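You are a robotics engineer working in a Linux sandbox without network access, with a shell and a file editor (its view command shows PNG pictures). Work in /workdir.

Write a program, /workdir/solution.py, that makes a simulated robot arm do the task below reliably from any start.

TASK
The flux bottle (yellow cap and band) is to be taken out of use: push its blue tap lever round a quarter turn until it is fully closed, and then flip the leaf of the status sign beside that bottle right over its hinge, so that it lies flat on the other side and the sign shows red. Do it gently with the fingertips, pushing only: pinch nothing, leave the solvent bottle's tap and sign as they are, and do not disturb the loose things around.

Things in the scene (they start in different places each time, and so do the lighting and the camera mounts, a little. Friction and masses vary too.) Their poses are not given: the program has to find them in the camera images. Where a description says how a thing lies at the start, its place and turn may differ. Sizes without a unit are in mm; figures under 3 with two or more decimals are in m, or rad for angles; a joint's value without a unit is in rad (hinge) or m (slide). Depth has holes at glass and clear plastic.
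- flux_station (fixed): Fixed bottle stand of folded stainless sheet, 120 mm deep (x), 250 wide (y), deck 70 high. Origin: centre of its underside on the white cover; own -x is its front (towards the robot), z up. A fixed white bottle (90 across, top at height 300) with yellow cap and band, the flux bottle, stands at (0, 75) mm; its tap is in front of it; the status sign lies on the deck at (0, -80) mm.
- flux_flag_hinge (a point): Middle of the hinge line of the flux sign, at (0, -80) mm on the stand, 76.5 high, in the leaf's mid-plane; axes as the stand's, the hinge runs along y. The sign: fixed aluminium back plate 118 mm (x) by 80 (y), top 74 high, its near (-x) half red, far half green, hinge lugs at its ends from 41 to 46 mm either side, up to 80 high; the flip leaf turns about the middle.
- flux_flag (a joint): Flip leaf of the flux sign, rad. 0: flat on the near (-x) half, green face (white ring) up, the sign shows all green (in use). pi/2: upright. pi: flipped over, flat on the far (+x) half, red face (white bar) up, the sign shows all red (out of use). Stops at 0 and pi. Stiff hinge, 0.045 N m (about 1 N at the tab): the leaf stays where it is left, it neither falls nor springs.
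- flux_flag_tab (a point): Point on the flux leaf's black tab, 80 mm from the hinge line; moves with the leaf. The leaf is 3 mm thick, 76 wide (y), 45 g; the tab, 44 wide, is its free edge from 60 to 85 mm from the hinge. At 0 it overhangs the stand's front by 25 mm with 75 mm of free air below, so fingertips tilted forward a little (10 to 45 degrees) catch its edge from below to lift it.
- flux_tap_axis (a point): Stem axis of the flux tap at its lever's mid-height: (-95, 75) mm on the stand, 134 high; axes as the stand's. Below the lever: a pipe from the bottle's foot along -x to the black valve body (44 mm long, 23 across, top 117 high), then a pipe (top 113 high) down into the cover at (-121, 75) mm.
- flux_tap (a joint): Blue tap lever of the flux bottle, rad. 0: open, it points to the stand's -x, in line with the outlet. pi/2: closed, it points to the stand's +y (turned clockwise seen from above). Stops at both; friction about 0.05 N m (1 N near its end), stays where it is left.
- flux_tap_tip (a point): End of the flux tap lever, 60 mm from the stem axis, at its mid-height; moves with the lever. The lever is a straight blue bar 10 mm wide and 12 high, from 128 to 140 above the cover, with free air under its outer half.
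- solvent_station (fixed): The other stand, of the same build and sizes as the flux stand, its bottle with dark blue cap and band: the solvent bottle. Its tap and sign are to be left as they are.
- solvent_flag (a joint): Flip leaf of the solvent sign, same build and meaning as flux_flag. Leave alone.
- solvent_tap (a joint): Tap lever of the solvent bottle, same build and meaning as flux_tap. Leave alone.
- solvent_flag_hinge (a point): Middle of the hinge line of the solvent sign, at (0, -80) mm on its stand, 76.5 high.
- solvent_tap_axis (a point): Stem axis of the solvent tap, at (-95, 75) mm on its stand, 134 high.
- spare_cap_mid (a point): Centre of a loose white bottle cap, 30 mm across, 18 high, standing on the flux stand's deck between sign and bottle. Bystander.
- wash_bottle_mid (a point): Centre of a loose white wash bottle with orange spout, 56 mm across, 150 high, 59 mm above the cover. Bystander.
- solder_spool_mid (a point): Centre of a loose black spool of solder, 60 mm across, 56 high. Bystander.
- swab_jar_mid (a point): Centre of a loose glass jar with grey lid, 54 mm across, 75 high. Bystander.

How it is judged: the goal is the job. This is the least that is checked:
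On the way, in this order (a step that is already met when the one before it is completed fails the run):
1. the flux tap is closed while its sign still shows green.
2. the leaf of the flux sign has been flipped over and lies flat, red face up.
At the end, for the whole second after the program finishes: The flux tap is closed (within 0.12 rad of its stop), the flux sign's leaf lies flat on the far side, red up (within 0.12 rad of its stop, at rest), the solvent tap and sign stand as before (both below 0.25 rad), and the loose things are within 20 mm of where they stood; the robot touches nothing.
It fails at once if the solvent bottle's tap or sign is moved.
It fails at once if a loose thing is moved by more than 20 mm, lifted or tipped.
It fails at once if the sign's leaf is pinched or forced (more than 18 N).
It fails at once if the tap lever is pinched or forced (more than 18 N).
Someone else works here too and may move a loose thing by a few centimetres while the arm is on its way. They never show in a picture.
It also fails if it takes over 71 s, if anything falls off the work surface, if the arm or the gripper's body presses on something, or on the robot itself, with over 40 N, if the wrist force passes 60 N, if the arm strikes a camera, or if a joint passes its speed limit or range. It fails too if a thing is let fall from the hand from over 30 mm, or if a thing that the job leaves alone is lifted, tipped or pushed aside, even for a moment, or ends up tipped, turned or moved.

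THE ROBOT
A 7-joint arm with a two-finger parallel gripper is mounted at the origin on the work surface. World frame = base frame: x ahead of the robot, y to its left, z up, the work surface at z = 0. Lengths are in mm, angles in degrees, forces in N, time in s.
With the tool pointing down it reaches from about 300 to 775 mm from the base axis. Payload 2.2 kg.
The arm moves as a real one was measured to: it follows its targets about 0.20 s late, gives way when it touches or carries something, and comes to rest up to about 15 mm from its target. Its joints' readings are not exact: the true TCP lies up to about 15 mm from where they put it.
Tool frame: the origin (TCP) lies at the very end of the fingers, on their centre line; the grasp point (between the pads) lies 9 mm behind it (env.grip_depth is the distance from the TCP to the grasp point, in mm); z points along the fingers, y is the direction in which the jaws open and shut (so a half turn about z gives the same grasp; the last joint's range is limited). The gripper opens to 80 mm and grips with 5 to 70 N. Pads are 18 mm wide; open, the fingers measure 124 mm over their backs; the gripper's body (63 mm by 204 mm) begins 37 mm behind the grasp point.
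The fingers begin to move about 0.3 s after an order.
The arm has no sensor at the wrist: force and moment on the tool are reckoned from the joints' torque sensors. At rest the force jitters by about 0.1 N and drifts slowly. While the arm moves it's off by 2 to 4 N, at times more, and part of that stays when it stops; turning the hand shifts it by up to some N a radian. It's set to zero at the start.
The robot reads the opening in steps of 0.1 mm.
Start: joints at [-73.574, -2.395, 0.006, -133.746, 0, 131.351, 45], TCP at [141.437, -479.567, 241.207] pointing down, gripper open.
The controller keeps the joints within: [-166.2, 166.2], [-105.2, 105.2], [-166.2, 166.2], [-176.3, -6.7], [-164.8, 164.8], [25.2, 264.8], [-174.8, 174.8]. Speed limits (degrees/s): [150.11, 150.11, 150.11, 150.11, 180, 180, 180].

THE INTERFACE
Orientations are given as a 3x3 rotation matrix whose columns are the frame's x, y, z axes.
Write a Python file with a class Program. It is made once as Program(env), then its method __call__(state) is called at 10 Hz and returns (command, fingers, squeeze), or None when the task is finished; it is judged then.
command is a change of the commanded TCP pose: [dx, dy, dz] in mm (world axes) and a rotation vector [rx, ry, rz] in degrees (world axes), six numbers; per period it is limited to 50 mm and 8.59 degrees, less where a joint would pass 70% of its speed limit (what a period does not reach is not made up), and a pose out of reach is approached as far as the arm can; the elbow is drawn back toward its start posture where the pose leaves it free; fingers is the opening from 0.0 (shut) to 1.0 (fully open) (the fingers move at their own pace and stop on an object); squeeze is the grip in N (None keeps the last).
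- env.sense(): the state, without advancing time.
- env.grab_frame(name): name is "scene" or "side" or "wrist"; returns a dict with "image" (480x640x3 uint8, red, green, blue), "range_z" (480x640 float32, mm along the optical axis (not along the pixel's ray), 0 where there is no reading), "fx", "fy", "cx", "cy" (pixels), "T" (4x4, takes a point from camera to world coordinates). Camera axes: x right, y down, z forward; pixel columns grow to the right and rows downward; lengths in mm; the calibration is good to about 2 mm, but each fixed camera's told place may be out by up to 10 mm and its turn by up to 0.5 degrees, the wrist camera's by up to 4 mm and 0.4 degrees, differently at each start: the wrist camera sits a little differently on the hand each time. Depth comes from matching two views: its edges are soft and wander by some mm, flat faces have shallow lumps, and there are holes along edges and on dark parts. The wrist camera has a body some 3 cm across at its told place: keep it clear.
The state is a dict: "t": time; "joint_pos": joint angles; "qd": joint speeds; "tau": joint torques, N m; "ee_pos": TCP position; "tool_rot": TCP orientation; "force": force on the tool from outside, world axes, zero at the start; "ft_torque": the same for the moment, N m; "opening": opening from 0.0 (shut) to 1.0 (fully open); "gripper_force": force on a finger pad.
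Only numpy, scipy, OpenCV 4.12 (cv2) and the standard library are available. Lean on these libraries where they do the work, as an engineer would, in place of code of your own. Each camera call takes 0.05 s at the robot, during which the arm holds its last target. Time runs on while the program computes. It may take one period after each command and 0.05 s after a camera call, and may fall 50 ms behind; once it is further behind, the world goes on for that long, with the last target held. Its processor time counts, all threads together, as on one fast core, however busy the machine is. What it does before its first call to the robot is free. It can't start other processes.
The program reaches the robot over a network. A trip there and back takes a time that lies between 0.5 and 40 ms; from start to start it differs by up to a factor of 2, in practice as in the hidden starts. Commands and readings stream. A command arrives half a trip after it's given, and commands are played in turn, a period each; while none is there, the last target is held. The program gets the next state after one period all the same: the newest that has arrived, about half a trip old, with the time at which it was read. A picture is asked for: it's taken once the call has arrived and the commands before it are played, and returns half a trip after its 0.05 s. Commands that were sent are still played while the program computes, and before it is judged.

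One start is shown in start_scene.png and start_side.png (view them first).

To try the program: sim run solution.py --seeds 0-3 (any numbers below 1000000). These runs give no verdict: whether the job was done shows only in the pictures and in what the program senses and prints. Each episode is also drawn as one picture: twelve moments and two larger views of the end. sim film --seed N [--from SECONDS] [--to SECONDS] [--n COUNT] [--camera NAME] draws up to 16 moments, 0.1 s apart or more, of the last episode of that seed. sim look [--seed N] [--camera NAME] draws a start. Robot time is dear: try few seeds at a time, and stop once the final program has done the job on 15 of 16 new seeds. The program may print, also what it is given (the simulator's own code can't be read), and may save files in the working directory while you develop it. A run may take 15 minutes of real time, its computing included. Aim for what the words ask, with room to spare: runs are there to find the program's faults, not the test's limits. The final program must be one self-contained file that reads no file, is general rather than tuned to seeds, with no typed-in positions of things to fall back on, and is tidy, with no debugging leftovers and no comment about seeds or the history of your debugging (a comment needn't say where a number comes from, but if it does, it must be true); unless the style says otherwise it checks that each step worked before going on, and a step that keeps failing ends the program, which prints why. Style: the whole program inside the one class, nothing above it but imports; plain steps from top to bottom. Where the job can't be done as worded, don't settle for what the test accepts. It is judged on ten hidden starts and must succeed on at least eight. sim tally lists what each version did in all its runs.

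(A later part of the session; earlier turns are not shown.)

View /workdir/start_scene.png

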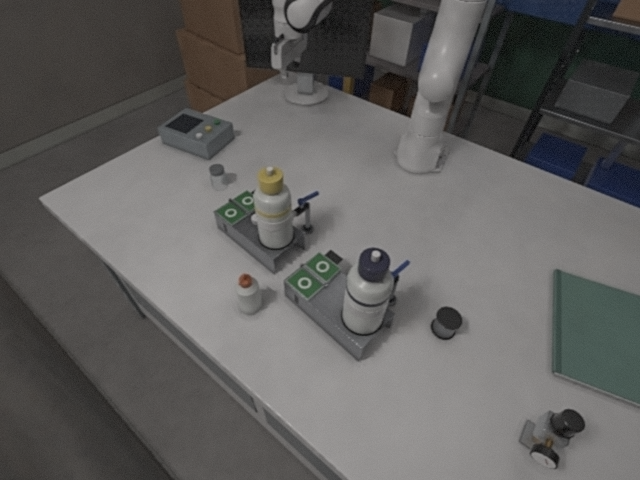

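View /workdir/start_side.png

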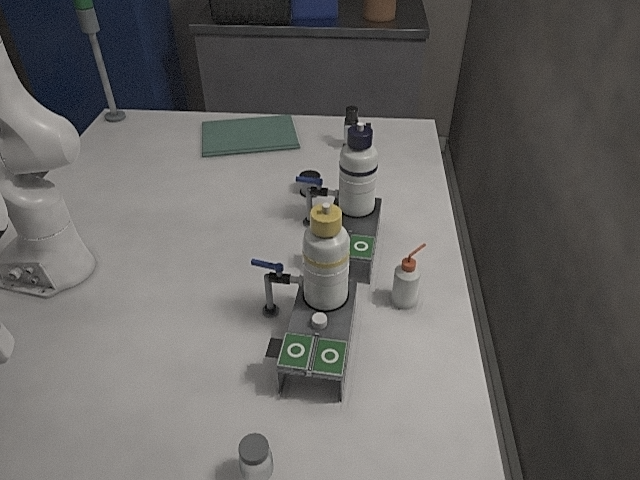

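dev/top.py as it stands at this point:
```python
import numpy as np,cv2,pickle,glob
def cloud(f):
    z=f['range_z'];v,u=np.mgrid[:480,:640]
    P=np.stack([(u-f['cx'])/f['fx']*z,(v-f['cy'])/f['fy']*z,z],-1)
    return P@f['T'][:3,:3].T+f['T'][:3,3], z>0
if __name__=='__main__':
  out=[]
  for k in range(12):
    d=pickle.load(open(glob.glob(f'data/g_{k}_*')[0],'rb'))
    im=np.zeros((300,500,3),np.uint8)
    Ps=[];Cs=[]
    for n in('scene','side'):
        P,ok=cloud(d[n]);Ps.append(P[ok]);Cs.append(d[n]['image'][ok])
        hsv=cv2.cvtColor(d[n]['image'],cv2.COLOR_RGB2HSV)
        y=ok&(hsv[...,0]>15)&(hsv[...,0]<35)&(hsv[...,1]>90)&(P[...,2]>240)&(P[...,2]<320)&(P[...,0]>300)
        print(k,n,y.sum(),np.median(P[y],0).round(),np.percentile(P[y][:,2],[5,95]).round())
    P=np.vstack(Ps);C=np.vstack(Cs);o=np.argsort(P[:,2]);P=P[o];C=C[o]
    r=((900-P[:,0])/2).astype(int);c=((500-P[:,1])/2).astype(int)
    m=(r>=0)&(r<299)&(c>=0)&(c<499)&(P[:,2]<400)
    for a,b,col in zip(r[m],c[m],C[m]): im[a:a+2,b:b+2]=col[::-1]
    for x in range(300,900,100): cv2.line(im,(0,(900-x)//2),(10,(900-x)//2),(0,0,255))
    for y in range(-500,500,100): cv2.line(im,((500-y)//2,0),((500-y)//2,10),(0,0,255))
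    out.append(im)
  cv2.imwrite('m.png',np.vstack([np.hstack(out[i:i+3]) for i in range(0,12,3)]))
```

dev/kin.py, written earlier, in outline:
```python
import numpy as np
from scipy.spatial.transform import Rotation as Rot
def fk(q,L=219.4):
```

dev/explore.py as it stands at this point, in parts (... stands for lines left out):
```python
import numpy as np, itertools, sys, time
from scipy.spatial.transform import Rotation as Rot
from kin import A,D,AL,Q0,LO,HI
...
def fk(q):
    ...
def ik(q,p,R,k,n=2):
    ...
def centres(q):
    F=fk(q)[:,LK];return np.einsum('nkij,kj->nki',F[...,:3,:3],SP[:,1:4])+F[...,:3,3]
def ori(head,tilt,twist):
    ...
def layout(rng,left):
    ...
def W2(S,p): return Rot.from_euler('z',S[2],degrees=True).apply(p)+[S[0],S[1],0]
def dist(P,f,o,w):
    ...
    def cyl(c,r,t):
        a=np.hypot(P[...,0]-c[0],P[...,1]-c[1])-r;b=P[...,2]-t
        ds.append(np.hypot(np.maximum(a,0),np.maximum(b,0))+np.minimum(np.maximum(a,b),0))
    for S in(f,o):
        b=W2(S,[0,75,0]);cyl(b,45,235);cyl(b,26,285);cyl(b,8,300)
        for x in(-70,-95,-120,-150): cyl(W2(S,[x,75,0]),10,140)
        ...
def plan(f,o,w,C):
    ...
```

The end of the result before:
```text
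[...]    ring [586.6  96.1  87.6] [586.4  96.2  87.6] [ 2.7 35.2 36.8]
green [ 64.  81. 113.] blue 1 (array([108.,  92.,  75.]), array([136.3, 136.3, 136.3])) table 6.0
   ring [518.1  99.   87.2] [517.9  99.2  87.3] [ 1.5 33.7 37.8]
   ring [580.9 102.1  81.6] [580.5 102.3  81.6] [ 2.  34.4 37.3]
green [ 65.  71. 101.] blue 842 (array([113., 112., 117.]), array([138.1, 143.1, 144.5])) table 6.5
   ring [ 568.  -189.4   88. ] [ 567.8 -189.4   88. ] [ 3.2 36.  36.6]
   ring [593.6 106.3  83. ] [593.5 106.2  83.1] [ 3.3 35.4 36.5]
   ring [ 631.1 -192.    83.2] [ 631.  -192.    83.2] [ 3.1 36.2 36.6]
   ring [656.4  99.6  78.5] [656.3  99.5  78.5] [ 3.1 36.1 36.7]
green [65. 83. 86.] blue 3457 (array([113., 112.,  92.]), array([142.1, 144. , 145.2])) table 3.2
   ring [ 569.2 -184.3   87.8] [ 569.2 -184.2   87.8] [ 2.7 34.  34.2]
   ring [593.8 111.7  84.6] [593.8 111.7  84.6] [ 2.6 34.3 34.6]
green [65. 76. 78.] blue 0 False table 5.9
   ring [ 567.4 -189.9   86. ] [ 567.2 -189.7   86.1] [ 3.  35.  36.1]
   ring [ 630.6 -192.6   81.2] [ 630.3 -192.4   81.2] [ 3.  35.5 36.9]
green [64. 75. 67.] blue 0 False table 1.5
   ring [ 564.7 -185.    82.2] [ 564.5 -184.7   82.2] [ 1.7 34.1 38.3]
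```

```bash
cd /workdir; cat > dev/tip.py <<'E'
import pickle,glob,cv2,numpy as np
from top import cloud
np.set_printoptions(precision=1,suppress=True,linewidth=200)
def est(f,st):
    P,ok=cloud(f);P=((P-st['ee_pos'])@st['tool_rot'])[ok&(f['range_z']<150)]
    face=np.median(P[(P[:,2]>-16)&(P[:,2]<-6),0]);Q=P[(abs(P[:,0]-face)<2)&(P[:,2]>-12)]
    return np.array([face,np.percentile(Q[:,1],[3,97]).mean(),np.percentile(Q[:,2],98)])
o=[]
for k in range(12):
    d=pickle.load(open(glob.glob(f'data/g_{k}_*')[0],'rb'));o.append(est(d['wrist'],d['st']));print(k,o[-1])
print(np.mean(o,0),np.std(o,0))
for f in sorted(glob.glob('data/p_*')):
    print([est(fr,fr['st']) for fr in pickle.load(open(f,'rb'))[1]])
E
python3 dev/tip.py
```

```text
0 [ 4.8  0.7 -3.4]
1 [ 8.4  0.6 -5. ]
2 [ 6.3 -2.1 -3.6]
3 [ 5.8  1.8 -4.1]
4 [ 7.9  1.6 -5.5]
5 [ 9.8  1.5 -1.1]
6 [4.6 2.  5.6]
7 [ 7.6 -0.6 -3.4]
8 [ 6.7 -1.3 -4.3]
9 [ 7.7  2.  -4.1]
10 [ 5.2 -1.9 -1.4]
11 [ 4.6  1.2 -2.7]
[ 6.6  0.5 -2.7] [1.6 1.5 2.8]
[array([ 8.8,  0.2, -5. ]), array([ 8.8, -0.1, -5. ]), array([ 8.9,  0.2, -5.2]), array([ 8.8,  0.1, -5.1])]
[array([6.6, 0.3, 2. ]), array([6.6, 0.4, 2.4]), array([7.1, 0. , 0.7]), array([ 7.1, -0.1,  2.9])]
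```

```bash
cd /workdir; cat > solution.py <<'E'
import itertools

import cv2
import numpy as np
from scipy import ndimage
from scipy.spatial.transform import Rotation


class Program:
    """Close the flux tap, then flip the sign beside it, by pushing with the fingertips.

    A "pose" is (x, y, z, swing, tilt, twist, gap):
      x, y, z  the pushing point: the TCP with the jaws shut, the left fingertip with them open
      tilt     how far the fingers point outwards from straight down
      swing    direction of that tilt, counted from the line base -> TCP; at zero the arm stays
               in one plane and passes its stretched wrist without whirling
      twist    turn of the hand about the vertical, counted from the same line
      gap      opening of the jaws in mm
    Steps that take time are generators that yield one robot command per period.
    """

    # The stand, in its own frame.
    HINGE = np.array([0.0, -80.0, 76.5])
    TAP_AXIS = np.array([-95.0, 75.0, 134.0])
    BOTTLE = np.array([0.0, 75.0, 0.0])
    NEAR_RING = np.array([-31.5, -80.0, 78.0])
    FAR_RING = np.array([31.5, -80.0, 74.0])
    LEVER_LENGTH = 60.0

    # OpenCV hue, saturation and value ranges.
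    YELLOW = [((15, 55, 50), (35, 255, 255))]
    GREEN = [((45, 38, 25), (90, 255, 255))]
    BLUE = [((100, 65, 25), (128, 255, 255))]
    RED = [((0, 70, 30), (10, 255, 255)), ((168, 70, 30), (180, 255, 255))]

    # The arm: modified DH rows (a, d, alpha), joint limits, joints the controller draws back.
    LINKS = [(0, 333, 0), (0, 0, -90), (0, 316, 90), (82.5, 0, 90),
             (-82.5, 384, -90), (0, 0, 90), (88, 0, 90)]
    TOOL_LENGTH = 219.4
    JOINT_MIN = np.radians([-166.2, -105.2, -166.2, -176.3, -164.8, 25.2, -174.8])
    JOINT_MAX = np.radians([166.2, 105.2, 166.2, -6.7, 164.8, 264.8, 174.8])
    DRAWN_BACK = np.array([0, 1, 1, 1, 1, 1, 0])
    # Spheres (frame, x, y, z, radius) round hand, camera, wrist and forearm; frame 7 is the tool.
    SPHERES = np.array(
        [(7, x, y, z, 15) for x in (-16.5, 16.5) for y in range(-87, 88, 29) for z in (-61, -95)]
        + [(7, 82, -22, -93, 20), (7, 0, 0, -140, 47), (7, 0, 60, -135, 28), (7, 0, 0, -180, 47),
           (5, 0, 0, 0, 55), (5, 88, 30, 0, 55),
           (4, 0, 75, 0, 57), (4, 0, 80, -60, 40), (4, 0, 70, -120, 40)])

    CATCH_TILT = 35.0     # degrees
    STOP_FORCE = 4.0      # N above the running force: the part has reached its stop
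    TOUCH_LIMIT = 10.0    # N while pushing lever or leaf
    TRAVEL_LIMIT = 20.0   # N while moving through free air
    TIME_LIMIT = 71.0     # s

    def __init__(self, env):
        self.env = env
        self.state = env.sense()
        self.start_joints = np.radians(self.state["joint_pos"])
        self.sent_pos = np.array(self.state["ee_pos"])
        self.sent_rot = Rotation.from_matrix(self.state["tool_rot"])
        self.poses = [np.r_[self.sent_pos, 0, 0, 0, 0]]
        self.trim = np.zeros(3)           # added to the target against friction and sag
        self.camera_error = np.zeros(3)   # of the wrist camera's told place, tool axes
        self.origin, self.yaw = np.zeros(3), 0.0   # the flux stand
        self.steps = self.job()

    def __call__(self, state):
        self.state = state
        try:
            return next(self.steps, None)
        except RuntimeError as reason:
            print(f"Stopped at {state['t']:.1f} s: {reason}")
            return None

    # ------------------------------------------------------------------ the job

    def job(self):
        # 1. Find the flux bottle with the fixed cameras, then measure its stand from above.
        cap = self.find_yellow_cap()
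        over = np.r_[cap[:2] + (-75, -60), 350]
        halfway = np.r_[0.7 * self.sent_pos[:2] + 0.3 * over[:2], 350, 0, 0, 50, 0]
        yield from self.travel([halfway, np.r_[over, 0, 0, 180, 0]], speed=280)
        self.calibrate_camera()
        first_view = yield from self.look("the flux stand", self.locate_stand, cap)

        # 2. Close the tap.
        angle = yield from self.inspect_tap()
        for _ in range(3):
            yield from self.push_lever(angle)
            angle = yield from self.inspect_tap()
            if angle > 86:
                break
        else:
            raise RuntimeError(f"the tap will not close, it stands at {angle:.0f} degrees")
        print(f"Tap closed: lever at {angle:.0f} degrees.")

        # 3. Map the surroundings of the sign and choose how to hold the hand between them.
        yield from self.travel([self.tap_pose((-135, 50, 320)),
                                self.stand_pose((-115, -80, 340), tilt=self.CATCH_TILT)])
        way = self.choose_way(self.map_free_space(first_view, self.view("wrist")))

        # 4. Flip the leaf.
        for _ in range(3):
            yield from self.flip_leaf(way)
            if self.leaf_lies_flat():
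                print(f"Sign shows red, leaf flat. Done at {self.state['t']:.1f} s.")
                return
            if self.state["t"] > self.TIME_LIMIT - 17:
                break
        raise RuntimeError("the leaf does not lie flat with its red face up")

    def inspect_tap(self):
        """Hover over the tap and return the lever's angle in degrees."""
        yield from self.travel([self.tap_pose((-118, 85, 215))])
        return (yield from self.look("the tap lever", self.measure_lever))

    def push_lever(self, angle):
        """Set the shut fingers behind the lever, sweep it round and press it to its stop."""
        def on_arc(degrees, height=125):
            a = np.radians(degrees)
            return self.tap_pose((self.TAP_AXIS[0] - 48 * np.cos(a),
                                  self.TAP_AXIS[1] + 48 * np.sin(a), height))

        start = min(angle - 40, 45)
        yield from self.travel([on_arc(start, 170)], settle=False)
        free = yield from self.move([on_arc(start)], 60, self.TOUCH_LIMIT)
        if free:
            yield from self.settle()
            arc = [on_arc(a) for a in np.linspace(start, 58, 10)]
            free = yield from self.move(arc, 35, self.TOUCH_LIMIT)
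        if free:
            yield from self.press(self.to_world((1, 0, 0)) - self.origin, 26)
        here = self.to_stand(self.poses[-1][:3])
        back = here - (14 if free else 0, 0 if free else 8, 0)
        yield from self.travel([self.tap_pose(back), self.tap_pose(back + (0, 0, 45))], 70, False)

    def flip_leaf(self, way):
        """Catch the tab from below, carry the leaf over its hinge and press it flat."""
        yield from self.travel(self.flip_path(way)[:2])
        self.refine_stand_by_rings()
        path = self.flip_path(way)
        yield from self.travel(path[2:3], speed=90)
        free = yield from self.move(path[3:5], 30, self.TOUCH_LIMIT)
        if free:
            free = yield from self.move(path[5:-3], 45, self.TOUCH_LIMIT)
        if free:
            yield from self.press(np.array([0, 0, -1.0]), 28)
            yield from self.travel(path[-2:], speed=100)
        else:
            print("The fingers met something firm on the way over; backing out.")
            reached = np.linalg.norm(path[:-3, :3] - self.poses[-1][:3], axis=1).argmin()
            yield from self.travel(path[max(reached - 1, 2):0:-1], speed=80)

    # ------------------------------------------------------------------ frames and poses

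    def to_world(self, points):
        return Rotation.from_euler("z", self.yaw, degrees=True).apply(points) + self.origin

    def to_stand(self, points):
        return Rotation.from_euler("z", -self.yaw, degrees=True).apply(points - self.origin)

    @staticmethod
    def bearing(points):
        return np.degrees(np.arctan2(points[..., 1], points[..., 0]))

    def stand_pose(self, point, swing=0, tilt=0, twist=0, gap=0):
        return np.r_[self.to_world(point), swing, tilt, twist, gap]

    def tap_pose(self, point):
        """Hand upright and square to the stand, its camera on the side away from the bottle."""
        twist = 180 + self.yaw - self.bearing(self.to_world(point))
        return self.stand_pose(point, twist=min(twist, 195))

    @staticmethod
    def finger_offset(gap):
        """Distance from the TCP to the pushing point, along the tool's -y."""
        return np.interp(gap, (0, 40, 80), (0, 26.3, 46.3))

    def tool_pose(self, pose):
        """TCP position and orientation of one pose or of a stack of them."""
        swing, tilt, twist, gap = pose[..., 3:].T
        tcp = pose[..., :3]
        for _ in range(3):
            angles = np.stack([self.bearing(tcp) + swing, 180 - tilt, 180 + swing - twist], -1)
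            rot = Rotation.from_euler("ZYZ", angles, degrees=True)
            tcp = pose[..., :3] + rot.apply((0, 1, 0)) * self.finger_offset(gap)[..., None]
        return tcp, rot

    def flip_path(self, way):
        """Poses of a flip. A way is (catch swing, end swing, end tilt, twist, shift, gap)."""
        catch_swing, end_swing, end_tilt, twist, shift, gap = way
        y = self.HINGE[1]
        catch = self.stand_pose((-85, y, 55), catch_swing, self.CATCH_TILT, twist, gap)
        forward = self.tool_pose(catch)[1].inv().apply(self.to_world((1, 0, 0)) - self.origin)
        nose = np.abs(forward) @ (9, 6.3 if gap else 12.5, 0)   # fingertip ahead of the point

        def at(x, z, share):
            return self.stand_pose(
                (x - nose * (1 - share), y + shift * np.interp(share, (0.3, 0.7), (0.3, 1)), z),
                catch_swing + (end_swing - catch_swing) * share ** 2,
                self.CATCH_TILT + (end_tilt - self.CATCH_TILT) * share, twist, gap)

        approach = [self.stand_pose((-125, y, 250), 0, self.CATCH_TILT, twist, gap),
                    self.stand_pose((-115, y, 140), 0, self.CATCH_TILT, twist, gap),
                    at(-104, 55, 0)]
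        over = [at(-74, 55, 0), at(-72, 72, 0), at(-62, 97, 0.1), at(-42, 117, 0.25),
                at(-14, 129, 0.45), at(14, 126, 0.65), at(35, 110, 0.85), at(44, 95, 1)]
        flat_and_away = [at(44, 82, 1), at(38, 110, 1), at(0, 185, 1)]
        return np.array(approach + over + flat_and_away)

    # ------------------------------------------------------------------ moving

    def command(self, pose, trimming=True):
        """One period towards a pose; the trim works off the error that the arm's lag leaves."""
        if trimming:
            self.trim = np.clip(self.trim + 0.2 * np.clip(self.position_error(), -6, 6), -20, 20)
        self.poses.append(pose)
        pos, rot = self.tool_pose(np.r_[pose[:3] + self.trim, pose[3:]])
        change = np.r_[pos - self.sent_pos, (rot * self.sent_rot.inv()).as_rotvec(degrees=True)]
        self.sent_pos, self.sent_rot = pos, rot
        yield change, pose[6] / 80, 20

    def position_error(self):
        """Where the pushing point should be by now, less where it is."""
        due = np.mean(self.poses[-3:], axis=0)
        sideways = self.state["tool_rot"][:, 1] * self.finger_offset(due[6])
        return due[:3] - (self.state["ee_pos"] - sideways)

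    def move(self, path, speed, force_limit):
        """Follow poses smoothly. Return False at once if the force changes by the limit."""
        path = np.vstack([self.poses[-1], path])
        legs = np.abs(np.diff(path, axis=0))
        seconds = np.maximum(np.linalg.norm(legs[:, :3], axis=1) / speed,
                             (legs[:, 3:6] / (25, 25, 80)).max(axis=1))
        knots = np.r_[0, np.cumsum(seconds + 1e-6)]
        times = np.arange(-0.1, knots[-1] + 0.3, 0.1)
        samples = np.column_stack([np.interp(times, knots, column) for column in path.T])
        force = np.array(self.state["force"])
        for pose in ndimage.uniform_filter1d(samples, 5, axis=0, mode="nearest"):
            if np.linalg.norm(self.state["force"] - force) > force_limit:
                return False
            yield from self.command(pose, trimming=speed < 100)
        return True

    def settle(self):
        """Hold the last pose until the arm rests on it."""
        for period in range(12):
            yield from self.command(self.poses[-1], trimming=period > 1)
            if period > 2 and np.linalg.norm(self.position_error()) < 2.5:
                break
        missed = self.sent_rot * Rotation.from_matrix(self.state["tool_rot"]).inv()
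        if missed.magnitude() > np.radians(3):   # the controller dropped part of a turn
            self.sent_rot = Rotation.from_matrix(self.state["tool_rot"])
            for _ in range(6):
                yield from self.command(self.poses[-1], trimming=False)

    def travel(self, path, speed=170, settle=True):
        """Move through free air; meeting anything there ends the program."""
        if not (yield from self.move(path, speed, self.TRAVEL_LIMIT)):
            for pose in self.poses[:-10:-1]:
                yield from self.command(pose, trimming=False)
            raise RuntimeError("the arm met something in what should be free air")
        if settle:
            yield from self.settle()

    def press(self, direction, reach):
        """Creep along a direction until a stop pushes back or the reach is used up."""
        resistance = []
        for _ in range(int(reach / 1.2)):
            yield from self.command(self.poses[-1] + np.r_[1.2 * direction, 0, 0, 0, 0], False)
            resistance.append(-self.state["force"] @ direction)
            if np.mean(resistance[-2:]) - np.median(resistance[:5]) > self.STOP_FORCE:
                break

    # ------------------------------------------------------------------ seeing

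    def view(self, camera):
        """A picture as HSV colours and a world point per pixel (NaN without depth)."""
        frame = self.env.grab_frame(camera)
        depth = cv2.medianBlur(frame["range_z"], 3)
        depth[depth <= 0] = np.nan
        rows, columns = np.indices(depth.shape)
        points = np.dstack([(columns - frame["cx"]) / frame["fx"] * depth,
                            (rows - frame["cy"]) / frame["fy"] * depth, depth])
        points = points @ frame["T"][:3, :3].T + frame["T"][:3, 3]
        if camera == "wrist":
            points -= self.state["tool_rot"] @ self.camera_error
        hsv = cv2.cvtColor(cv2.blur(frame["image"], (3, 3)), cv2.COLOR_RGB2HSV)
        return {"hsv": hsv, "points": points, "depth": depth}

    @staticmethod
    def mask(view, colour):
        return np.any([cv2.inRange(view["hsv"], low, high) for low, high in colour], axis=0)

    def look(self, what, measure, *hints):
        """Measure something in a wrist picture, with up to three tries."""
        for _ in range(3):
            result = measure(self.view("wrist"), *hints)
            if result is not None:
                return result
            yield from self.settle()
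        raise RuntimeError(f"cannot make out {what}")

    def find_yellow_cap(self):
        found = []
        for camera in ("scene", "side"):
            view = self.view(camera)
            points = view["points"][self.mask(view, self.YELLOW)]
            in_reach = np.hypot(points[:, 0], points[:, 1]) < 900
            found.append(points[in_reach & (np.abs(points[:, 2] - 278) < 38)])
        points = np.vstack(found)
        if len(points) < 40:
            raise RuntimeError("no yellow cap to be seen")
        return np.median(points, axis=0)

    def calibrate_camera(self):
        """Correct the wrist camera's told place by where it sees the shut fingertips."""
        view = self.view("wrist")
        points = view["points"][view["depth"] < 150]
        points = (points - self.state["ee_pos"]) @ self.state["tool_rot"]
        pads = points[np.abs(points[:, 2] + 11) < 5]
        if len(pads) < 200:
            return
        face = np.median(pads[:, 0])
        tips = points[(np.abs(points[:, 0] - face) < 2) & (points[:, 2] > -12)]
        seen = (face, np.percentile(tips[:, 1], (3, 97)).mean(), np.percentile(tips[:, 2], 98))
        self.camera_error = np.clip(np.subtract(seen, (8, 0, -2.5)), -4, 4)

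    def find_rings(self, view):
        """Centres of the white rings on green."""
        green = self.mask(view, self.GREEN).astype(np.uint8)
        contours, tree = cv2.findContours(green, cv2.RETR_CCOMP, cv2.CHAIN_APPROX_NONE)
        rings = []
        for index, contour in enumerate(contours):
            if tree[0, index, 3] < 0 or len(contour) < 30:
                continue
            points = view["points"][cv2.drawContours(np.zeros_like(green), [contour], 0, 1, -1) > 0]
            points = points[np.isfinite(points[:, 2])]
            if len(points) > 60:
                diameters = 4 * np.sqrt(np.linalg.eigvalsh(np.cov(points.T))[1:])
                if np.all(np.abs(diameters - 35) < 7):
                    rings.append(points.mean(axis=0))
        return np.reshape(rings, (-1, 3))

    def find_lever(self, view, near, behind):
        """Stem axis and direction of the blue lever near a point; it points away from behind."""
        blue = cv2.erode(self.mask(view, self.BLUE).astype(np.uint8), np.ones((3, 3))) > 0
        points = view["points"][blue]
        points = points[(np.linalg.norm((points - near)[:, :2], axis=1) < 100)
                        & (np.abs(points[:, 2] - near[2]) < 35)]
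        if len(points) < 100:
            return None
        top = np.percentile(points[:, 2], 70)
        points = points[np.abs(points[:, 2] - top) < 4, :2]
        direction, centre = cv2.fitLine(points.astype(np.float32), cv2.DIST_L2, 0, 0.01, 0.01).reshape(2, 2)
        direction = direction * np.sign(direction @ (centre - behind[:2]))
        root, tip = np.percentile((points - centre) @ direction, (0.5, 99.5))
        if abs(tip - root - 69) > 10:   # hub and bar together
            return None
        axis = centre + direction * ((root + tip) / 2 - 24.5)
        return np.r_[axis, top - 6], direction

    def locate_stand(self, view, cap):
        """Place the stand by its sign's two rings and its tap. Returns the view if all fit."""
        rings = self.find_rings(view)
        rings = rings[np.linalg.norm((rings - cap - self.HINGE + self.BOTTLE)[:, :2], axis=1) < 110]
        lever = self.find_lever(view, np.r_[cap[:2] + (-120, 10), self.TAP_AXIS[2]], cap - (0, 80, 0))
        if len(rings) != 2 or lever is None:
            return None
        hinge = rings.mean(axis=0)
        seen, built = lever[0] - hinge, self.TAP_AXIS - self.HINGE
        if abs(np.linalg.norm(seen) - np.linalg.norm(built)) > 12:
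            return None
        self.yaw = self.bearing(seen) - self.bearing(built)
        self.origin = self.origin + hinge - self.to_world(self.HINGE)
        return view

    def measure_lever(self, view):
        """The lever's angle; also shifts the stand to fit this close view of the tap."""
        axis = self.to_world(self.TAP_AXIS)
        lever = self.find_lever(view, axis, self.to_world(self.TAP_AXIS + (60, -60, 0)))
        if lever is None or np.linalg.norm(lever[0] - axis) > 20:
            return None
        self.origin = self.origin + lever[0] - axis
        return (self.yaw - self.bearing(-lever[1]) + 180) % 360 - 180

    def refine_stand_by_rings(self):
        """Shift the stand to fit a close view of the sign, taken with the hand ready to catch."""
        rings = self.find_rings(self.view("wrist"))
        for ring in (self.NEAR_RING, self.FAR_RING):
            for shift in rings - self.to_world(ring):
                if np.linalg.norm(shift) < 20:
                    self.origin = self.origin + shift
                    return

    def leaf_lies_flat(self):
        """Both halves of the sign show red, and the leaf is no higher than its thickness asks."""
        view = self.view("wrist")
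        x, y, z = (self.to_stand(view["points"][self.mask(view, self.RED)]) - self.HINGE).T
        on_sign = (np.abs(y) < 32) & (np.abs(z) < 20)
        plate, leaf = z[on_sign & (np.abs(x + 30) < 20)], z[on_sign & (np.abs(x - 45) < 10)]
        return len(plate) > 100 and len(leaf) > 100 and np.median(leaf) - np.median(plate) < 7.5

    # ------------------------------------------------------------------ planning the flip

    def map_free_space(self, before, after):
        """From views before and after closing the tap: a function point -> distance to things."""
        cell, corner, shape = 8.0, np.array([-440.0, -440.0, 0.0]), (90, 90, 50)
        heights = np.zeros(shape[:2])
        for view in (before, after):
            fingers = cv2.dilate((view["depth"] < 150).astype(np.uint8), np.ones((21, 21))) > 0
            points = self.to_stand(view["points"][~fingers & np.isfinite(view["depth"])])
            if view is before:   # the lever has moved since
                points = points[np.linalg.norm((points - self.TAP_AXIS)[:, :2], axis=1) > 70]
            index = np.round((points - corner)[:, :2] / cell).astype(int)
            inside = np.all((index >= 0) & (index < shape[:2]), axis=1)
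            np.maximum.at(heights, tuple(index[inside].T), points[inside, 2])
        free = np.arange(shape[2]) > np.round(heights / cell)[..., None]
        field = ndimage.distance_transform_edt(free, cell)

        def distance(points):
            index = (self.to_stand(points.reshape(-1, 3)) - corner).T / cell
            return ndimage.map_coordinates(field, index, order=1, mode="nearest").reshape(points.shape[:-1])
        return distance

    def arm_frames(self, joints):
        """Frames of the seven links and of the tool, for a stack of joint vectors."""
        frames = [np.eye(4)]
        for (a, d, alpha), angle in zip(self.LINKS, joints.T):
            ca, sa = np.cos(np.radians(alpha)), np.sin(np.radians(alpha))
            fixed = np.array([[1, 0, 0, a], [0, ca, -sa, -d * sa], [0, sa, ca, d * ca], [0, 0, 0, 1]])
            turn = np.tile(np.eye(4), (len(angle), 1, 1))
            turn[:, 0, 0] = turn[:, 1, 1] = np.cos(angle)
            turn[:, 1, 0], turn[:, 0, 1] = np.sin(angle), -np.sin(angle)
            frames.append(frames[-1] @ fixed @ turn)
        c = np.sqrt(0.5)
        tool = np.array([[c, c, 0, 0], [-c, c, 0, 0], [0, 0, 1, self.TOOL_LENGTH], [0, 0, 0, 1]])
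        return np.stack(frames[1:] + [frames[-1] @ tool], axis=1)

    def predict_joints(self, joints, pos, rot):
        """The controller's step: least joint motion, with the elbow drawn back a little."""
        for pull in (0.12, 0):
            frames = self.arm_frames(joints)
            axes, tool = frames[:, :7, :3, 2], frames[:, 7]
            arms = (tool[:, None, :3, 3] - frames[:, :7, :3, 3]) / 1000
            transposed = np.concatenate([np.cross(axes, arms), axes], axis=2)
            jacobian = transposed.transpose(0, 2, 1)
            error = np.c_[(pos - tool[:, :3, 3]) / 1000,
                          (rot * Rotation.from_matrix(tool[:, :3, :3]).inv()).as_rotvec()]
            drawn = pull * self.DRAWN_BACK * (self.start_joints - joints)
            rest = np.linalg.solve(jacobian @ transposed + 1e-5 * np.eye(6),
                                   error[..., None] - jacobian @ drawn[..., None])
            joints = joints + drawn + (transposed @ rest)[..., 0]
        return joints

    def choose_way(self, distance):
        """Rehearse many ways to flip the leaf and take a calm one that leaves the most room."""
        hands = [(twist, 0) for twist in (-60, -30, 0, 30, 105, 120)]
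        hands += [(twist, gap) for twist in (-15, 10) for gap in (40, 80)]
        swings = ((0, -15), (0, 0), (0, 15), (12, 15))
        ways = [(*swing, tilt, twist, shift, gap) for swing, tilt, (twist, gap), shift
                in itertools.product(swings, (12, 22, 32, 42), hands, (-18, 0, 18))]
        paths = np.array([np.vstack([self.poses[-1], self.flip_path(way)]) for way in ways])
        joints = np.tile(np.radians(self.state["joint_pos"]), (len(ways), 1))
        room, whirl = np.full(len(ways), np.inf), np.zeros(len(ways))
        for leg, count in enumerate([5, 5, 4] + [2] * (paths.shape[1] - 5) + [4]):
            for share in np.arange(1, count + 1) / count:
                poses = paths[:, leg] + share * (paths[:, leg + 1] - paths[:, leg])
                pos, rot = self.tool_pose(poses)
                previous, joints = joints, self.predict_joints(joints, pos, rot)
                whirl = np.maximum(whirl, np.degrees(np.abs(joints - previous)[:, :6].max(axis=1)))
                whirl[np.any((joints < self.JOINT_MIN + 0.07) | (joints > self.JOINT_MAX - 0.07), axis=1)] = np.inf
                frames = self.arm_frames(joints)[:, self.SPHERES[:, 0].astype(int)]
                centres = np.einsum("nkij,kj->nki", frames[..., :3, :3], self.SPHERES[:, 1:4]) + frames[..., :3, 3]
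                room = np.minimum(room, (distance(centres) - self.SPHERES[:, 4]).min(axis=1))
                idle_finger = distance(2 * pos - poses[:, :3] - rot.apply((0, 0, 8))) - 16
                room = np.where(poses[:, 6] > 0, np.minimum(room, idle_finger), room)
        shift, gap = np.abs(ways)[:, 4:].T
        score = np.minimum(room, 25 + 0.2 * room) - np.maximum(whirl - 8, 0) - 0.15 * shift - 0.04 * gap
        best = score.argmax()
        if room[best] < 2 or whirl[best] > 30:
            raise RuntimeError("there is no room for the hand to flip the leaf")
        print(f"Flipping with {room[best]:.0f} mm of room: {ways[best]} {whirl[best]:.0f}")
        return ways[best]
E
cat > dev/wrap.py <<'E'

Base=Program
import pickle,time
class Program(Base):
    def __init__(s,env):
        super().__init__(env); s.log=[]; s.fr=[]; s.ev=[]
        np.set_printoptions(precision=1,suppress=True,linewidth=200)
    def __call__(s,st):
        r=super().__call__(st)
        s.log.append((st,s.poses[-1],s.trim.copy(),s.to_stand(st['ee_pos']-st['tool_rot'][:,1]*s.finger_offset(s.poses[-1][6])),s.to_stand(s.poses[-1][:3])))
        if r is None or st['t']>70:
            Q=np.array([l[0]['joint_pos'] for l in s.log]); print('qmin',Q.min(0).round(),'qmax',Q.max(0).round())
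            pickle.dump((s.log,s.fr,s.ev),open(f'/workdir/data/r_{s.name}.pkl','wb'))
        return r
    def find_yellow_cap(s):
        c=super().find_yellow_cap(); s.name=f'{c[0]:.0f}_{c[1]:.0f}'; print('cap',s.name); return c
    def view(s,c):
        v=super().view(c)
        if c=='wrist': s.fr.append((s.state,{k:(a.astype(np.float32) if k!='hsv' else a) for k,a in v.items()},s.origin.copy(),s.yaw))
        return v
    def locate_stand(s,v,c):
        r=super().locate_stand(v,c); print(f"{s.state['t']:.1f} stand",r is not None,s.origin,round(s.yaw,1),'cam',s.camera_error); return r
    def measure_lever(s,v):
        o=s.origin; r=super().measure_lever(v); print(f"{s.state['t']:.1f} lever",r and round(r,1),s.origin-o); return r
    def refine_stand_by_rings(s):
        o=s.origin; super().refine_stand_by_rings(); print(f"{s.state['t']:.1f} refine",s.origin-o)
    def choose_way(s,d):
        t=time.process_time(); r=super().choose_way(d); print(f"{s.state['t']:.1f} plan cpu {time.process_time()-t:.2f}",s.state['joint_pos'].round()); return r
    def press(s,d,reach):
        n=len(s.poses); F=[]
        for c in super().press(d,reach):
            F.append(-s.state['force']@d); yield c
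        print(f"{s.state['t']:.1f} press",np.array(F)-np.median(F[:5]))
    def move(s,path,speed,lim):
        f=s.state['force'].copy(); m=0; g=super().move(path,speed,lim)
        try:
            while True:
                c=next(g); m=max(m,np.linalg.norm(s.state['force']-f)); yield c
        except StopIteration as e:
            s.ev.append((s.state['t'],speed,lim,m))
            if m>lim*.6 or not e.value: print(f"{s.state['t']:.1f} move v={speed} dF={m:.1f}",e.value)
            return e.value
    def leaf_lies_flat(s):
        r=super().leaf_lies_flat(); view=s.fr[-1][1]
        x,y,z=(s.to_stand(view["points"][s.mask(view,s.RED)])-s.HINGE).T; o=(abs(y)<32)&(abs(z)<20)
        a,b=z[o&(abs(x+30)<20)],z[o&(abs(x-45)<10)]; print('flat',r,len(a),len(b),len(a) and len(b) and round(np.median(b)-np.median(a),1)); return r
E
cat > dev/go.sh <<'E'
cd /workdir; cat solution.py dev/wrap.py > dev/logged.py; sim run dev/logged.py --seeds $1
E
cat > dev/mock.py <<'E'
# offline: real planner + motion code on the kinematic model with a synthetic layout (no robot time)
import sys; sys.path[:0]=['/workdir','/workdir/dev']
import numpy as np, time
from solution import Program
import kin, explore as X
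from scipy.spatial.transform import Rotation as Rot
from multiprocessing import Pool
np.set_printoptions(precision=0,suppress=True,linewidth=220)
def job(k):
    rng=np.random.default_rng(k);f,o,w=X.layout(rng,k%2)
    while True:
        jar=np.array([rng.uniform(510,630),rng.uniform(-480,-370)])
        if jar[1]<min(f[1],o[1])-170:break
    def dist(P):
        a=np.hypot(P[...,0]-jar[0],P[...,1]-jar[1])-27;b=P[...,2]-75
        return np.minimum(X.dist(P,f,o,w),np.hypot(np.maximum(a,0),np.maximum(b,0)))
    q=kin.Q0.copy();hist=[q]*3;t=0
    def st():
        E=kin.fk(hist[-3])[0];return dict(t=t,joint_pos=np.degrees(hist[-3]),ee_pos=E[:3,3],tool_rot=E[:3,:3],force=np.zeros(3))
    class Env: sense=staticmethod(st)
    class M(Program):
        n=0
        def find_yellow_cap(s): return X.W2(f,[0,75,280])
        def calibrate_camera(s): pass
        def view(s,c): return 1
        def locate_stand(s,v,c): s.origin=np.r_[f[:2],0];s.yaw=f[2];return 1
        def measure_lever(s,v): s.n+=1;return 10 if s.n==1 else 90
        def map_free_space(s,a,b): s.q3=s.state['joint_pos'][2];s.tp=t;return dist
        def refine_stand_by_rings(s): pass
        def leaf_lies_flat(s): return True
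        def press(s,d,r): yield from super().press(d,14)
    import io,contextlib;buf=io.StringIO();p=M(Env());sat=0;cl=999;vmax=0;who=None
    with contextlib.redirect_stdout(buf):
      while (r:=p(st())) is not None:
        E=kin.fk(q)[0];c=r[0];q1=kin.ik(q,E[:3,3]+c[:3],Rot.from_rotvec(c[3:],degrees=True).as_matrix()@E[:3,:3],.05,X.W,1)
        v=(abs(q1-q)/kin.VM).max()
        if v>vmax: vmax,tv=v,t
        q=q1;hist.append(q);t+=.1
        d=(dist(X.centres(q[None]))-X.SP[:,4])[0]
        if d.min()<cl: cl,who=d.min(),(int(d.argmin()),round(t,1))
    Q=np.degrees(hist);L=[l for l in buf.getvalue().split('\n') if l[:4] in('Flip','Stop')]
    print(k%2,f,o,L,f'q3 {p.q3:.0f} v {vmax:.2f}@{tv:.1f} plan@{p.tp:.0f} T {t:.0f} clear {cl:.0f}',who,'q5',abs(Q[:,4]).max().round(),'q7',Q[:,6].min().round(),flush=True)
if __name__=='__main__':
    with Pool(4) as P: P.map(job,range(int(sys.argv[1])))
E
sed -i 's/for x in(-70,-95,-120,-150): cyl(W2(S,\[x,75,0\]),10,140)/for x,y,t in([(-70,75,117),(-120,75,113),(-95,75,140),(-95,105,140),(-95,130,140)] if S is f else [(x,75,140) for x in(-70,-95,-120,-150)]): cyl(W2(S,[x,y,0]),10,t)/' dev/explore.py
time OMP_NUM_THREADS=1 python3 dev/mock.py 40 | sort
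```

```text
0 [ 552. -195.   10.] [633. 152. -11.] ['Flipping with 5 mm of room: (12, 15, 42, 0, -18, 0) 6'] q3 17 v 0.67@18.8 plan@18 T 32 clear 2 (34, 29.4) q5 16.0 q7 -151.0
0 [ 554. -134.   -4.] [661. 201.   6.] ['Flipping with 32 mm of room: (12, 15, 12, 10, 0, 80) 11'] q3 17 v 0.93@18.9 plan@18 T 32 clear 28 (29, 11.3) q5 22.0 q7 -141.0
0 [ 561. -179.   -3.] [673. 171.  11.] ['Flipping with 30 mm of room: (12, 15, 22, 10, 0, 80) 12'] q3 16 v 1.00@18.9 plan@18 T 32 clear 22 (34, 29.7) q5 20.0 q7 -148.0
0 [ 561. -208.    2.] [602. 187.  -5.] ['Flipping with 26 mm of room: (12, 15, 32, 10, -18, 80) 6'] q3 16 v 0.65@0.5 plan@18 T 32 clear 23 (34, 29.4) q5 14.0 q7 -151.0
0 [ 562. -178.    5.] [584. 154.   8.] ['Flipping with 21 mm of room: (12, 15, 32, 10, 0, 80) 6'] q3 17 v 0.64@0.5 plan@18 T 32 clear 15 (34, 29.4) q5 16.0 q7 -151.0
0 [ 569. -171.   -9.] [674. 147.   8.] ['Flipping with 23 mm of room: (12, 15, 12, 30, -18, 0) 6'] q3 15 v 0.64@1.1 plan@18 T 32 clear 14 (34, 29.3) q5 18.0 q7 -139.0
0 [ 573. -158.   -6.] [583. 206.  -7.] ['Flipping with 25 mm of room: (0, 0, 22, 10, 0, 80) 11'] q3 15 v 0.99@18.8 plan@18 T 32 clear 20 (34, 29.3) q5 18.0 q7 -140.0
0 [ 592. -185.   11.] [571. 176.  -3.] ['Flipping with 17 mm of room: (12, 15, 42, 10, -18, 80) 6'] q3 12 v 0.64@1.0 plan@18 T 32 clear 14 (0, 29.3) q5 16.0 q7 -150.0
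0 [ 595. -180.  -11.] [624. 164. -10.] ['Flipping with 33 mm of room: (0, 15, 12, 10, 0, 80) 6'] q3 13 v 0.65@18.8 plan@18 T 32 clear 28 (29, 11.3) q5 13.0 q7 -135.0
0 [ 599. -209.    3.] [620. 157.  -3.] ['Flipping with 26 mm of room: (12, 15, 32, 10, -18, 80) 6'] q3 11 v 0.64@1.0 plan@18 T 32 clear 19 (34, 29.4) q5 16.0 q7 -150.0
0 [ 602. -185.    0.] [573. 162.   9.] ['Flipping with 31 mm of room: (12, 15, 22, 10, -18, 80) 7'] q3 12 v 0.71@18.9 plan@18 T 32 clear 23 (34, 29.4) q5 17.0 q7 -150.0
0 [ 616. -175.    2.] [593. 162.   2.] ['Flipping with 19 mm of room: (12, 15, 12, 10, 0, 80) 6'] q3 11 v 0.64@1.1 plan@18 T 32 clear 14 (34, 29.4) q5 16.0 q7 -150.0
0 [ 618. -163.  -10.] [586. 167.  -9.] ['Flipping with 33 mm of room: (0, 15, 12, 10, 0, 80) 6'] q3 11 v 0.64@1.1 plan@18 T 32 clear 28 (29, 11.4) q5 9.0 q7 -134.0
0 [ 627. -193.    9.] [581. 164. -10.] ['Flipping with 16 mm of room: (0, 15, 42, 10, 0, 80) 4'] q3 6 v 0.64@1.1 plan@18 T 32 clear 13 (0, 29.3) q5 8.0 q7 -150.0
0 [ 632. -205.  -11.] [613. 150.   5.] ['Flipping with 33 mm of room: (12, 15, 12, 10, 0, 80) 6'] q3 7 v 0.64@1.1 plan@18 T 32 clear 28 (29, 11.4) q5 14.0 q7 -137.0
0 [ 635. -167.   12.] [598. 146. -10.] ['Flipping with 16 mm of room: (12, 15, 42, 10, 0, 80) 6'] q3 5 v 0.64@1.1 plan@18 T 32 clear 13 (0, 29.4) q5 11.0 q7 -150.0
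0 [ 635. -169.    7.] [551. 200.  -6.] ['Flipping with 20 mm of room: (12, 15, 12, -15, -18, 80) 6'] q3 7 v 0.64@1.1 plan@18 T 32 clear 15 (34, 29.4) q5 14.0 q7 -150.0
0 [ 643. -195.    1.] [614. 149. -10.] ['Flipping with 27 mm of room: (12, 15, 12, 10, -18, 80) 6'] q3 4 v 0.64@1.1 plan@18 T 32 clear 24 (34, 29.5) q5 11.0 q7 -149.0
0 [ 653. -200.   -3.] [593. 209.  -4.] ['Flipping with 29 mm of room: (0, 15, 12, -15, -18, 80) 6'] q3 3 v 0.64@1.1 plan@18 T 32 clear 28 (34, 29.5) q5 3.0 q7 -146.0
0 [ 662. -181.    1.] [658. 159.   5.] ['Flipping with 27 mm of room: (0, 15, 22, -15, -18, 80) 4'] q3 1 v 0.64@1.1 plan@18 T 32 clear 25 (34, 29.5) q5 7.0 q7 -149.0
1 [557. 171.   0.] [ 584. -140.  -12.] ['Flipping with 34 mm of room: (12, 15, 12, 105, 0, 0) 11'] q3 12 v 0.88@19.7 plan@18 T 33 clear 28 (29, 11.8) q5 22.0 q7 -136.0
1 [567. 170.   2.] [ 554. -142.   10.] ['Flipping with 31 mm of room: (0, 15, 12, 105, 0, 0) 12'] q3 12 v 1.00@19.8 plan@18 T 33 clear 28 (29, 11.8) q5 23.0 q7 -136.0
1 [594. 167.  10.] [ 673. -138.  -12.] ['Flipping with 27 mm of room: (12, 15, 12, 120, 0, 0) 22'] q3 12 v 1.00@19.9 plan@18 T 35 clear 28 (29, 11.7) q5 26.0 q7 -135.0
1 [605. 204.  -5.] [ 558. -155.    5.] ['Flipping with 32 mm of room: (0, 15, 22, 30, 0, 0) 5'] q3 8 v 0.64@15.9 plan@18 T 32 clear 28 (29, 12.0) q5 9.0 q7 -134.0
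1 [608. 175.  10.] [ 583. -177.   -3.] ['Flipping with 31 mm of room: (12, 15, 12, 30, -18, 0) 6'] q3 10 v 0.63@15.7 plan@18 T 32 clear 28 (29, 11.8) q5 16.0 q7 -135.0
1 [612. 143.   6.] [ 565. -161.    0.] ['Flipping with 24 mm of room: (0, 0, 12, 120, 0, 0) 24'] q3 10 v 1.00@20.2 plan@18 T 35 clear 26 (0, 29.5) q5 26.0 q7 -135.0
1 [615. 173.  -9.] [ 590. -176.    7.] ['Flipping with 32 mm of room: (0, 15, 22, 30, 0, 0) 5'] q3 7 v 0.64@15.8 plan@18 T 32 clear 28 (29, 11.9) q5 9.0 q7 -134.0
1 [617. 206.  -9.] [ 673. -155.   -2.] ['Flipping with 33 mm of room: (0, 15, 22, 30, 0, 0) 5'] q3 6 v 0.64@16.0 plan@18 T 32 clear 28 (29, 12.0) q5 9.0 q7 -134.0
1 [631. 202.   7.] [ 579. -154.    9.] ['Flipping with 25 mm of room: (0, 0, 32, -30, -18, 0) 4'] q3 7 v 0.64@15.8 plan@18 T 32 clear 23 (10, 29.7) q5 12.0 q7 -134.0
1 [640. 181.  -9.] [ 565. -182.    8.] ['Flipping with 37 mm of room: (0, 15, 22, 0, -18, 0) 4'] q3 5 v 0.64@16.1 plan@18 T 32 clear 28 (29, 12.0) q5 8.0 q7 -133.0
1 [640. 195.  -4.] [ 556. -176.   -8.] ['Flipping with 34 mm of room: (12, 15, 12, 120, 0, 0) 7'] q3 5 v 1.00@20.3 plan@18 T 35 clear 28 (29, 12.0) q5 64.0 q7 -133.0
1 [641. 155.  -9.] [ 592. -204.    7.] ['Flipping with 29 mm of room: (0, 0, 22, 0, -18, 0) 5'] q3 6 v 0.65@18.9 plan@18 T 32 clear 27 (0, 29.5) q5 6.0 q7 -134.0
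1 [642. 183. -10.] [ 641. -156.   -1.] ['Flipping with 30 mm of room: (0, 15, 12, 30, 0, 0) 6'] q3 4 v 0.64@16.2 plan@18 T 32 clear 28 (29, 12.0) q5 4.0 q7 -133.0
1 [652. 178.   5.] [ 562. -180.   12.] ['Flipping with 30 mm of room: (0, 15, 32, 0, -18, 0) 6'] q3 5 v 0.64@16.0 plan@18 T 32 clear 28 (29, 12.0) q5 8.0 q7 -134.0
1 [655. 195.   0.] [ 587. -134.   -3.] ['Flipping with 26 mm of room: (0, 15, 22, 30, 0, 0) 4'] q3 3 v 0.64@16.2 plan@18 T 32 clear 23 (0, 29.7) q5 7.0 q7 -133.0
1 [660. 143.   1.] [ 598. -147.   -3.] ['Flipping with 20 mm of room: (0, -15, 12, 120, 18, 0) 24'] q3 5 v 1.00@20.0 plan@18 T 34 clear 21 (27, 28.8) q5 11.0 q7 -134.0
1 [662. 198.   7.] [ 584. -136.   11.] ['Flipping with 34 mm of room: (0, 0, 12, -60, 0, 0) 10'] q3 2 v 0.76@19.5 plan@18 T 32 clear 28 (29, 12.0) q5 16.0 q7 -133.0
1 [663. 153.   2.] [ 651. -187.   10.] ['Flipping with 29 mm of room: (0, 15, 12, 30, -18, 0) 6'] q3 4 v 0.64@16.0 plan@18 T 32 clear 28 (29, 11.9) q5 4.0 q7 -133.0
1 [667. 135.   4.] [ 611. -184.  -11.] ['Flipping with 31 mm of room: (12, 15, 12, 120, 0, 0) 23'] q3 4 v 1.00@20.1 plan@18 T 34 clear 28 (29, 11.9) q5 26.0 q7 -134.0
1 [679. 193.  -9.] [ 579. -191.   10.] ['Flipping with 35 mm of room: (0, 15, 32, 0, -18, 0) 4'] q3 -1 v 0.65@16.7 plan@18 T 32 clear 28 (29, 12.1) q5 6.0 q7 -132.0

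real	0m23.396s
user	1m12.241s
sys	0m3.457s
```

```bash
cd /workdir; python3 - <<'E'
s=open('solution.py').read()
s=s.replace('''        way = self.choose_way(self.map''','''        yield from self.let_elbow_return()
        way = self.choose_way(self.map''')
s=s.replace('''        yield from self.travel(self.flip_path(way)[:2])
''','''        path = self.flip_path(way)
        yield from self.travel(path[:1], settle=False)
        yield from self.travel(path[1:2], speed=55)
''')
s=s.replace("yield from self.travel(path[2:3], speed=90)","yield from self.travel(path[2:3], speed=55)")
s=s.replace('''    def travel(self, path''','''    def let_elbow_return(self):
        """Wait while the controller draws the elbow back into the arm's upright plane."""
        for _ in range(70):
            if abs(self.state["joint_pos"][2]) < 3:
                break
            yield from self.command(self.poses[-1], trimming=False)

    def travel(self, path''')
s=s.replace("enumerate([5, 5, 4] +","enumerate([5, 7, 5] +")
open('solution.py','w').write(s)
E
OMP_NUM_THREADS=1 python3 dev/mock.py 40 | sort | cut -c1-200
```

```text
0 [ 552. -195.   10.] [633. 152. -11.] ['Flipping with 4 mm of room: (12, 15, 42, 0, -18, 0) 5'] q3 3 v 0.65@0.5 plan@24 T 41 clear 2 (34, 38.4) q5 16.0 q7 -151.0
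0 [ 554. -134.   -4.] [661. 201.   6.] ['Flipping with 32 mm of room: (12, 15, 12, 10, 0, 80) 6'] q3 3 v 0.64@1.1 plan@24 T 40 clear 28 (29, 11.3) q5 22.0 q7 -141.0
0 [ 561. -179.   -3.] [673. 171.  11.] ['Flipping with 29 mm of room: (12, 15, 22, 10, 0, 80) 5'] q3 3 v 0.64@1.0 plan@24 T 40 clear 21 (34, 38.1) q5 18.0 q7 -148.0
0 [ 561. -208.    2.] [602. 187.  -5.] ['Flipping with 24 mm of room: (12, 15, 32, 10, 0, 80) 4'] q3 3 v 0.65@0.5 plan@24 T 40 clear 18 (34, 38.2) q5 14.0 q7 -151.0
0 [ 562. -178.    5.] [584. 154.   8.] ['Flipping with 23 mm of room: (12, 15, 32, 10, 0, 80) 5'] q3 3 v 0.64@0.5 plan@24 T 41 clear 16 (34, 38.3) q5 16.0 q7 -151.0
0 [ 569. -171.   -9.] [674. 147.   8.] ['Flipping with 27 mm of room: (12, 15, 22, -30, -18, 0) 9'] q3 3 v 0.64@1.1 plan@24 T 40 clear 22 (34, 37.8) q5 18.0 q7 -139.0
0 [ 573. -158.   -6.] [583. 206.  -7.] ['Flipping with 32 mm of room: (0, 0, 12, -15, -18, 80) 6'] q3 3 v 0.64@1.1 plan@24 T 40 clear 28 (29, 11.3) q5 18.0 q7 -140.0
0 [ 592. -185.   11.] [571. 176.  -3.] ['Flipping with 17 mm of room: (12, 15, 42, 10, -18, 80) 5'] q3 3 v 0.64@1.0 plan@23 T 39 clear 14 (0, 37.2) q5 12.0 q7 -150.0
0 [ 595. -180.  -11.] [624. 164. -10.] ['Flipping with 33 mm of room: (0, 15, 12, 10, 0, 80) 6'] q3 3 v 0.64@1.1 plan@23 T 39 clear 28 (29, 11.3) q5 13.0 q7 -135.0
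0 [ 599. -209.    3.] [620. 157.  -3.] ['Flipping with 25 mm of room: (12, 15, 32, 10, -18, 80) 5'] q3 3 v 0.64@1.0 plan@23 T 39 clear 19 (34, 36.9) q5 12.0 q7 -150.0
0 [ 602. -185.    0.] [573. 162.   9.] ['Flipping with 29 mm of room: (12, 15, 12, 10, -18, 80) 6'] q3 3 v 0.64@1.1 plan@23 T 40 clear 24 (34, 37.3) q5 13.0 q7 -150.0
0 [ 616. -175.    2.] [593. 162.   2.] ['Flipping with 19 mm of room: (12, 15, 22, 10, 0, 80) 5'] q3 3 v 0.64@1.1 plan@23 T 39 clear 13 (34, 36.8) q5 12.0 q7 -150.0
0 [ 618. -163.  -10.] [586. 167.  -9.] ['Flipping with 33 mm of room: (0, 15, 12, 10, 0, 80) 6'] q3 3 v 0.64@1.1 plan@23 T 39 clear 28 (29, 11.4) q5 9.0 q7 -134.0
0 [ 627. -193.    9.] [581. 164. -10.] ['Flipping with 16 mm of room: (0, 15, 42, 10, 0, 80) 3'] q3 3 v 0.64@1.1 plan@20 T 37 clear 13 (0, 34.4) q5 8.0 q7 -150.0
0 [ 632. -205.  -11.] [613. 150.   5.] ['Flipping with 33 mm of room: (12, 15, 12, 10, 0, 80) 6'] q3 3 v 0.64@1.1 plan@21 T 37 clear 28 (29, 11.4) q5 12.0 q7 -137.0
0 [ 635. -167.   12.] [598. 146. -10.] ['Flipping with 16 mm of room: (12, 15, 42, 10, 0, 80) 5'] q3 3 v 0.64@1.1 plan@20 T 37 clear 13 (0, 34.3) q5 10.0 q7 -150.0
0 [ 635. -169.    7.] [551. 200.  -6.] ['Flipping with 20 mm of room: (12, 15, 12, -15, -18, 80) 6'] q3 3 v 0.64@1.1 plan@21 T 37 clear 15 (34, 35.1) q5 12.0 q7 -150.0
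0 [ 643. -195.    1.] [614. 149. -10.] ['Flipping with 27 mm of room: (12, 15, 12, 10, -18, 80) 6'] q3 3 v 0.64@1.1 plan@19 T 36 clear 23 (34, 33.4) q5 11.0 q7 -149.0
0 [ 653. -200.   -3.] [593. 209.  -4.] ['Flipping with 29 mm of room: (0, 15, 12, -15, -18, 80) 6'] q3 3 v 0.64@1.1 plan@18 T 34 clear 28 (34, 32.1) q5 3.0 q7 -146.0
0 [ 662. -181.    1.] [658. 159.   5.] ['Flipping with 27 mm of room: (0, 15, 22, -15, -18, 80) 4'] q3 1 v 0.64@1.1 plan@18 T 34 clear 25 (34, 32.1) q5 7.0 q7 -149.0
1 [557. 171.   0.] [ 584. -140.  -12.] ['Flipping with 31 mm of room: (0, 0, 12, -60, 0, 0) 8'] q3 3 v 0.62@15.7 plan@23 T 39 clear 28 (29, 11.8) q5 24.0 q7 -136.0
1 [567. 170.   2.] [ 554. -142.   10.] ['Flipping with 32 mm of room: (0, -15, 12, -60, 0, 0) 9'] q3 3 v 0.62@15.7 plan@23 T 39 clear 28 (29, 11.8) q5 24.0 q7 -136.0
1 [594. 167.  10.] [ 673. -138.  -12.] ['Flipping with 26 mm of room: (0, 0, 12, -60, 0, 0) 16'] q3 3 v 0.63@15.6 plan@23 T 40 clear 22 (34, 37.3) q5 21.0 q7 -135.0
1 [605. 204.  -5.] [ 558. -155.    5.] ['Flipping with 32 mm of room: (0, 15, 22, 30, 0, 0) 4'] q3 3 v 0.64@15.9 plan@21 T 38 clear 28 (29, 12.0) q5 9.0 q7 -134.0
1 [608. 175.  10.] [ 583. -177.   -3.] ['Flipping with 31 mm of room: (12, 15, 12, 30, -18, 0) 6'] q3 3 v 0.63@15.7 plan@23 T 39 clear 28 (29, 11.8) q5 15.0 q7 -135.0
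1 [612. 143.   6.] [ 565. -161.    0.] ['Flipping with 24 mm of room: (0, 0, 12, -60, 18, 0) 19'] q3 3 v 0.66@24.6 plan@23 T 39 clear 20 (34, 37.0) q5 19.0 q7 -135.0
1 [615. 173.  -9.] [ 590. -176.    7.] ['Flipping with 32 mm of room: (0, 15, 22, 30, 0, 0) 4'] q3 3 v 0.64@15.8 plan@21 T 38 clear 28 (29, 11.9) q5 9.0 q7 -134.0
1 [617. 206.  -9.] [ 673. -155.   -2.] ['Flipping with 33 mm of room: (0, 15, 22, 30, 0, 0) 5'] q3 3 v 0.64@16.0 plan@21 T 37 clear 28 (29, 12.0) q5 9.0 q7 -134.0
1 [631. 202.   7.] [ 579. -154.    9.] ['Flipping with 22 mm of room: (12, 15, 42, 0, 0, 0) 4'] q3 3 v 0.64@15.8 plan@21 T 37 clear 19 (8, 35.1) q5 15.0 q7 -134.0
1 [640. 181.  -9.] [ 565. -182.    8.] ['Flipping with 37 mm of room: (0, 15, 22, 0, -18, 0) 4'] q3 3 v 0.64@16.1 plan@20 T 36 clear 28 (29, 12.0) q5 8.0 q7 -133.0
1 [640. 195.  -4.] [ 556. -176.   -8.] ['Flipping with 37 mm of room: (0, 15, 12, 30, -18, 0) 7'] q3 3 v 0.64@16.1 plan@20 T 36 clear 28 (29, 12.0) q5 4.0 q7 -133.0
1 [641. 155.  -9.] [ 592. -204.    7.] ['Flipping with 29 mm of room: (0, 0, 22, 0, -18, 0) 4'] q3 3 v 0.64@15.9 plan@20 T 37 clear 27 (0, 34.5) q5 6.0 q7 -134.0
1 [642. 183. -10.] [ 641. -156.   -1.] ['Flipping with 30 mm of room: (0, 15, 12, 30, 0, 0) 7'] q3 3 v 0.64@16.2 plan@20 T 36 clear 28 (29, 12.0) q5 4.0 q7 -133.0
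1 [652. 178.   5.] [ 562. -180.   12.] ['Flipping with 32 mm of room: (12, 15, 22, -30, -18, 0) 7'] q3 3 v 0.64@16.0 plan@20 T 37 clear 28 (29, 12.0) q5 16.0 q7 -134.0
1 [655. 195.   0.] [ 587. -134.   -3.] ['Flipping with 33 mm of room: (12, 15, 12, -60, 0, 0) 11'] q3 3 v 0.80@20.5 plan@19 T 35 clear 28 (29, 12.0) q5 19.0 q7 -133.0
1 [660. 143.   1.] [ 598. -147.   -3.] ['Flipping with 20 mm of room: (0, -15, 12, 120, 18, 0) 16'] q3 3 v 1.00@22.7 plan@20 T 37 clear 20 (27, 32.5) q5 26.0 q7 -134.0
1 [662. 198.   7.] [ 584. -136.   11.] ['Flipping with 34 mm of room: (0, 0, 12, -60, 0, 0) 8'] q3 2 v 0.64@16.3 plan@18 T 35 clear 28 (29, 12.0) q5 11.0 q7 -133.0
1 [663. 153.   2.] [ 651. -187.   10.] ['Flipping with 29 mm of room: (0, 15, 12, 30, -18, 0) 6'] q3 3 v 0.64@16.0 plan@19 T 36 clear 28 (29, 11.9) q5 4.0 q7 -133.0
1 [667. 135.   4.] [ 611. -184.  -11.] ['Flipping with 32 mm of room: (0, 15, 12, 120, 0, 0) 17'] q3 3 v 0.64@16.0 plan@20 T 37 clear 28 (29, 11.9) q5 20.0 q7 -134.0
1 [679. 193.  -9.] [ 579. -191.   10.] ['Flipping with 35 mm of room: (0, 15, 32, 0, -18, 0) 3'] q3 -1 v 0.65@16.7 plan@18 T 35 clear 28 (29, 12.1) q5 6.0 q7 -132.0
```

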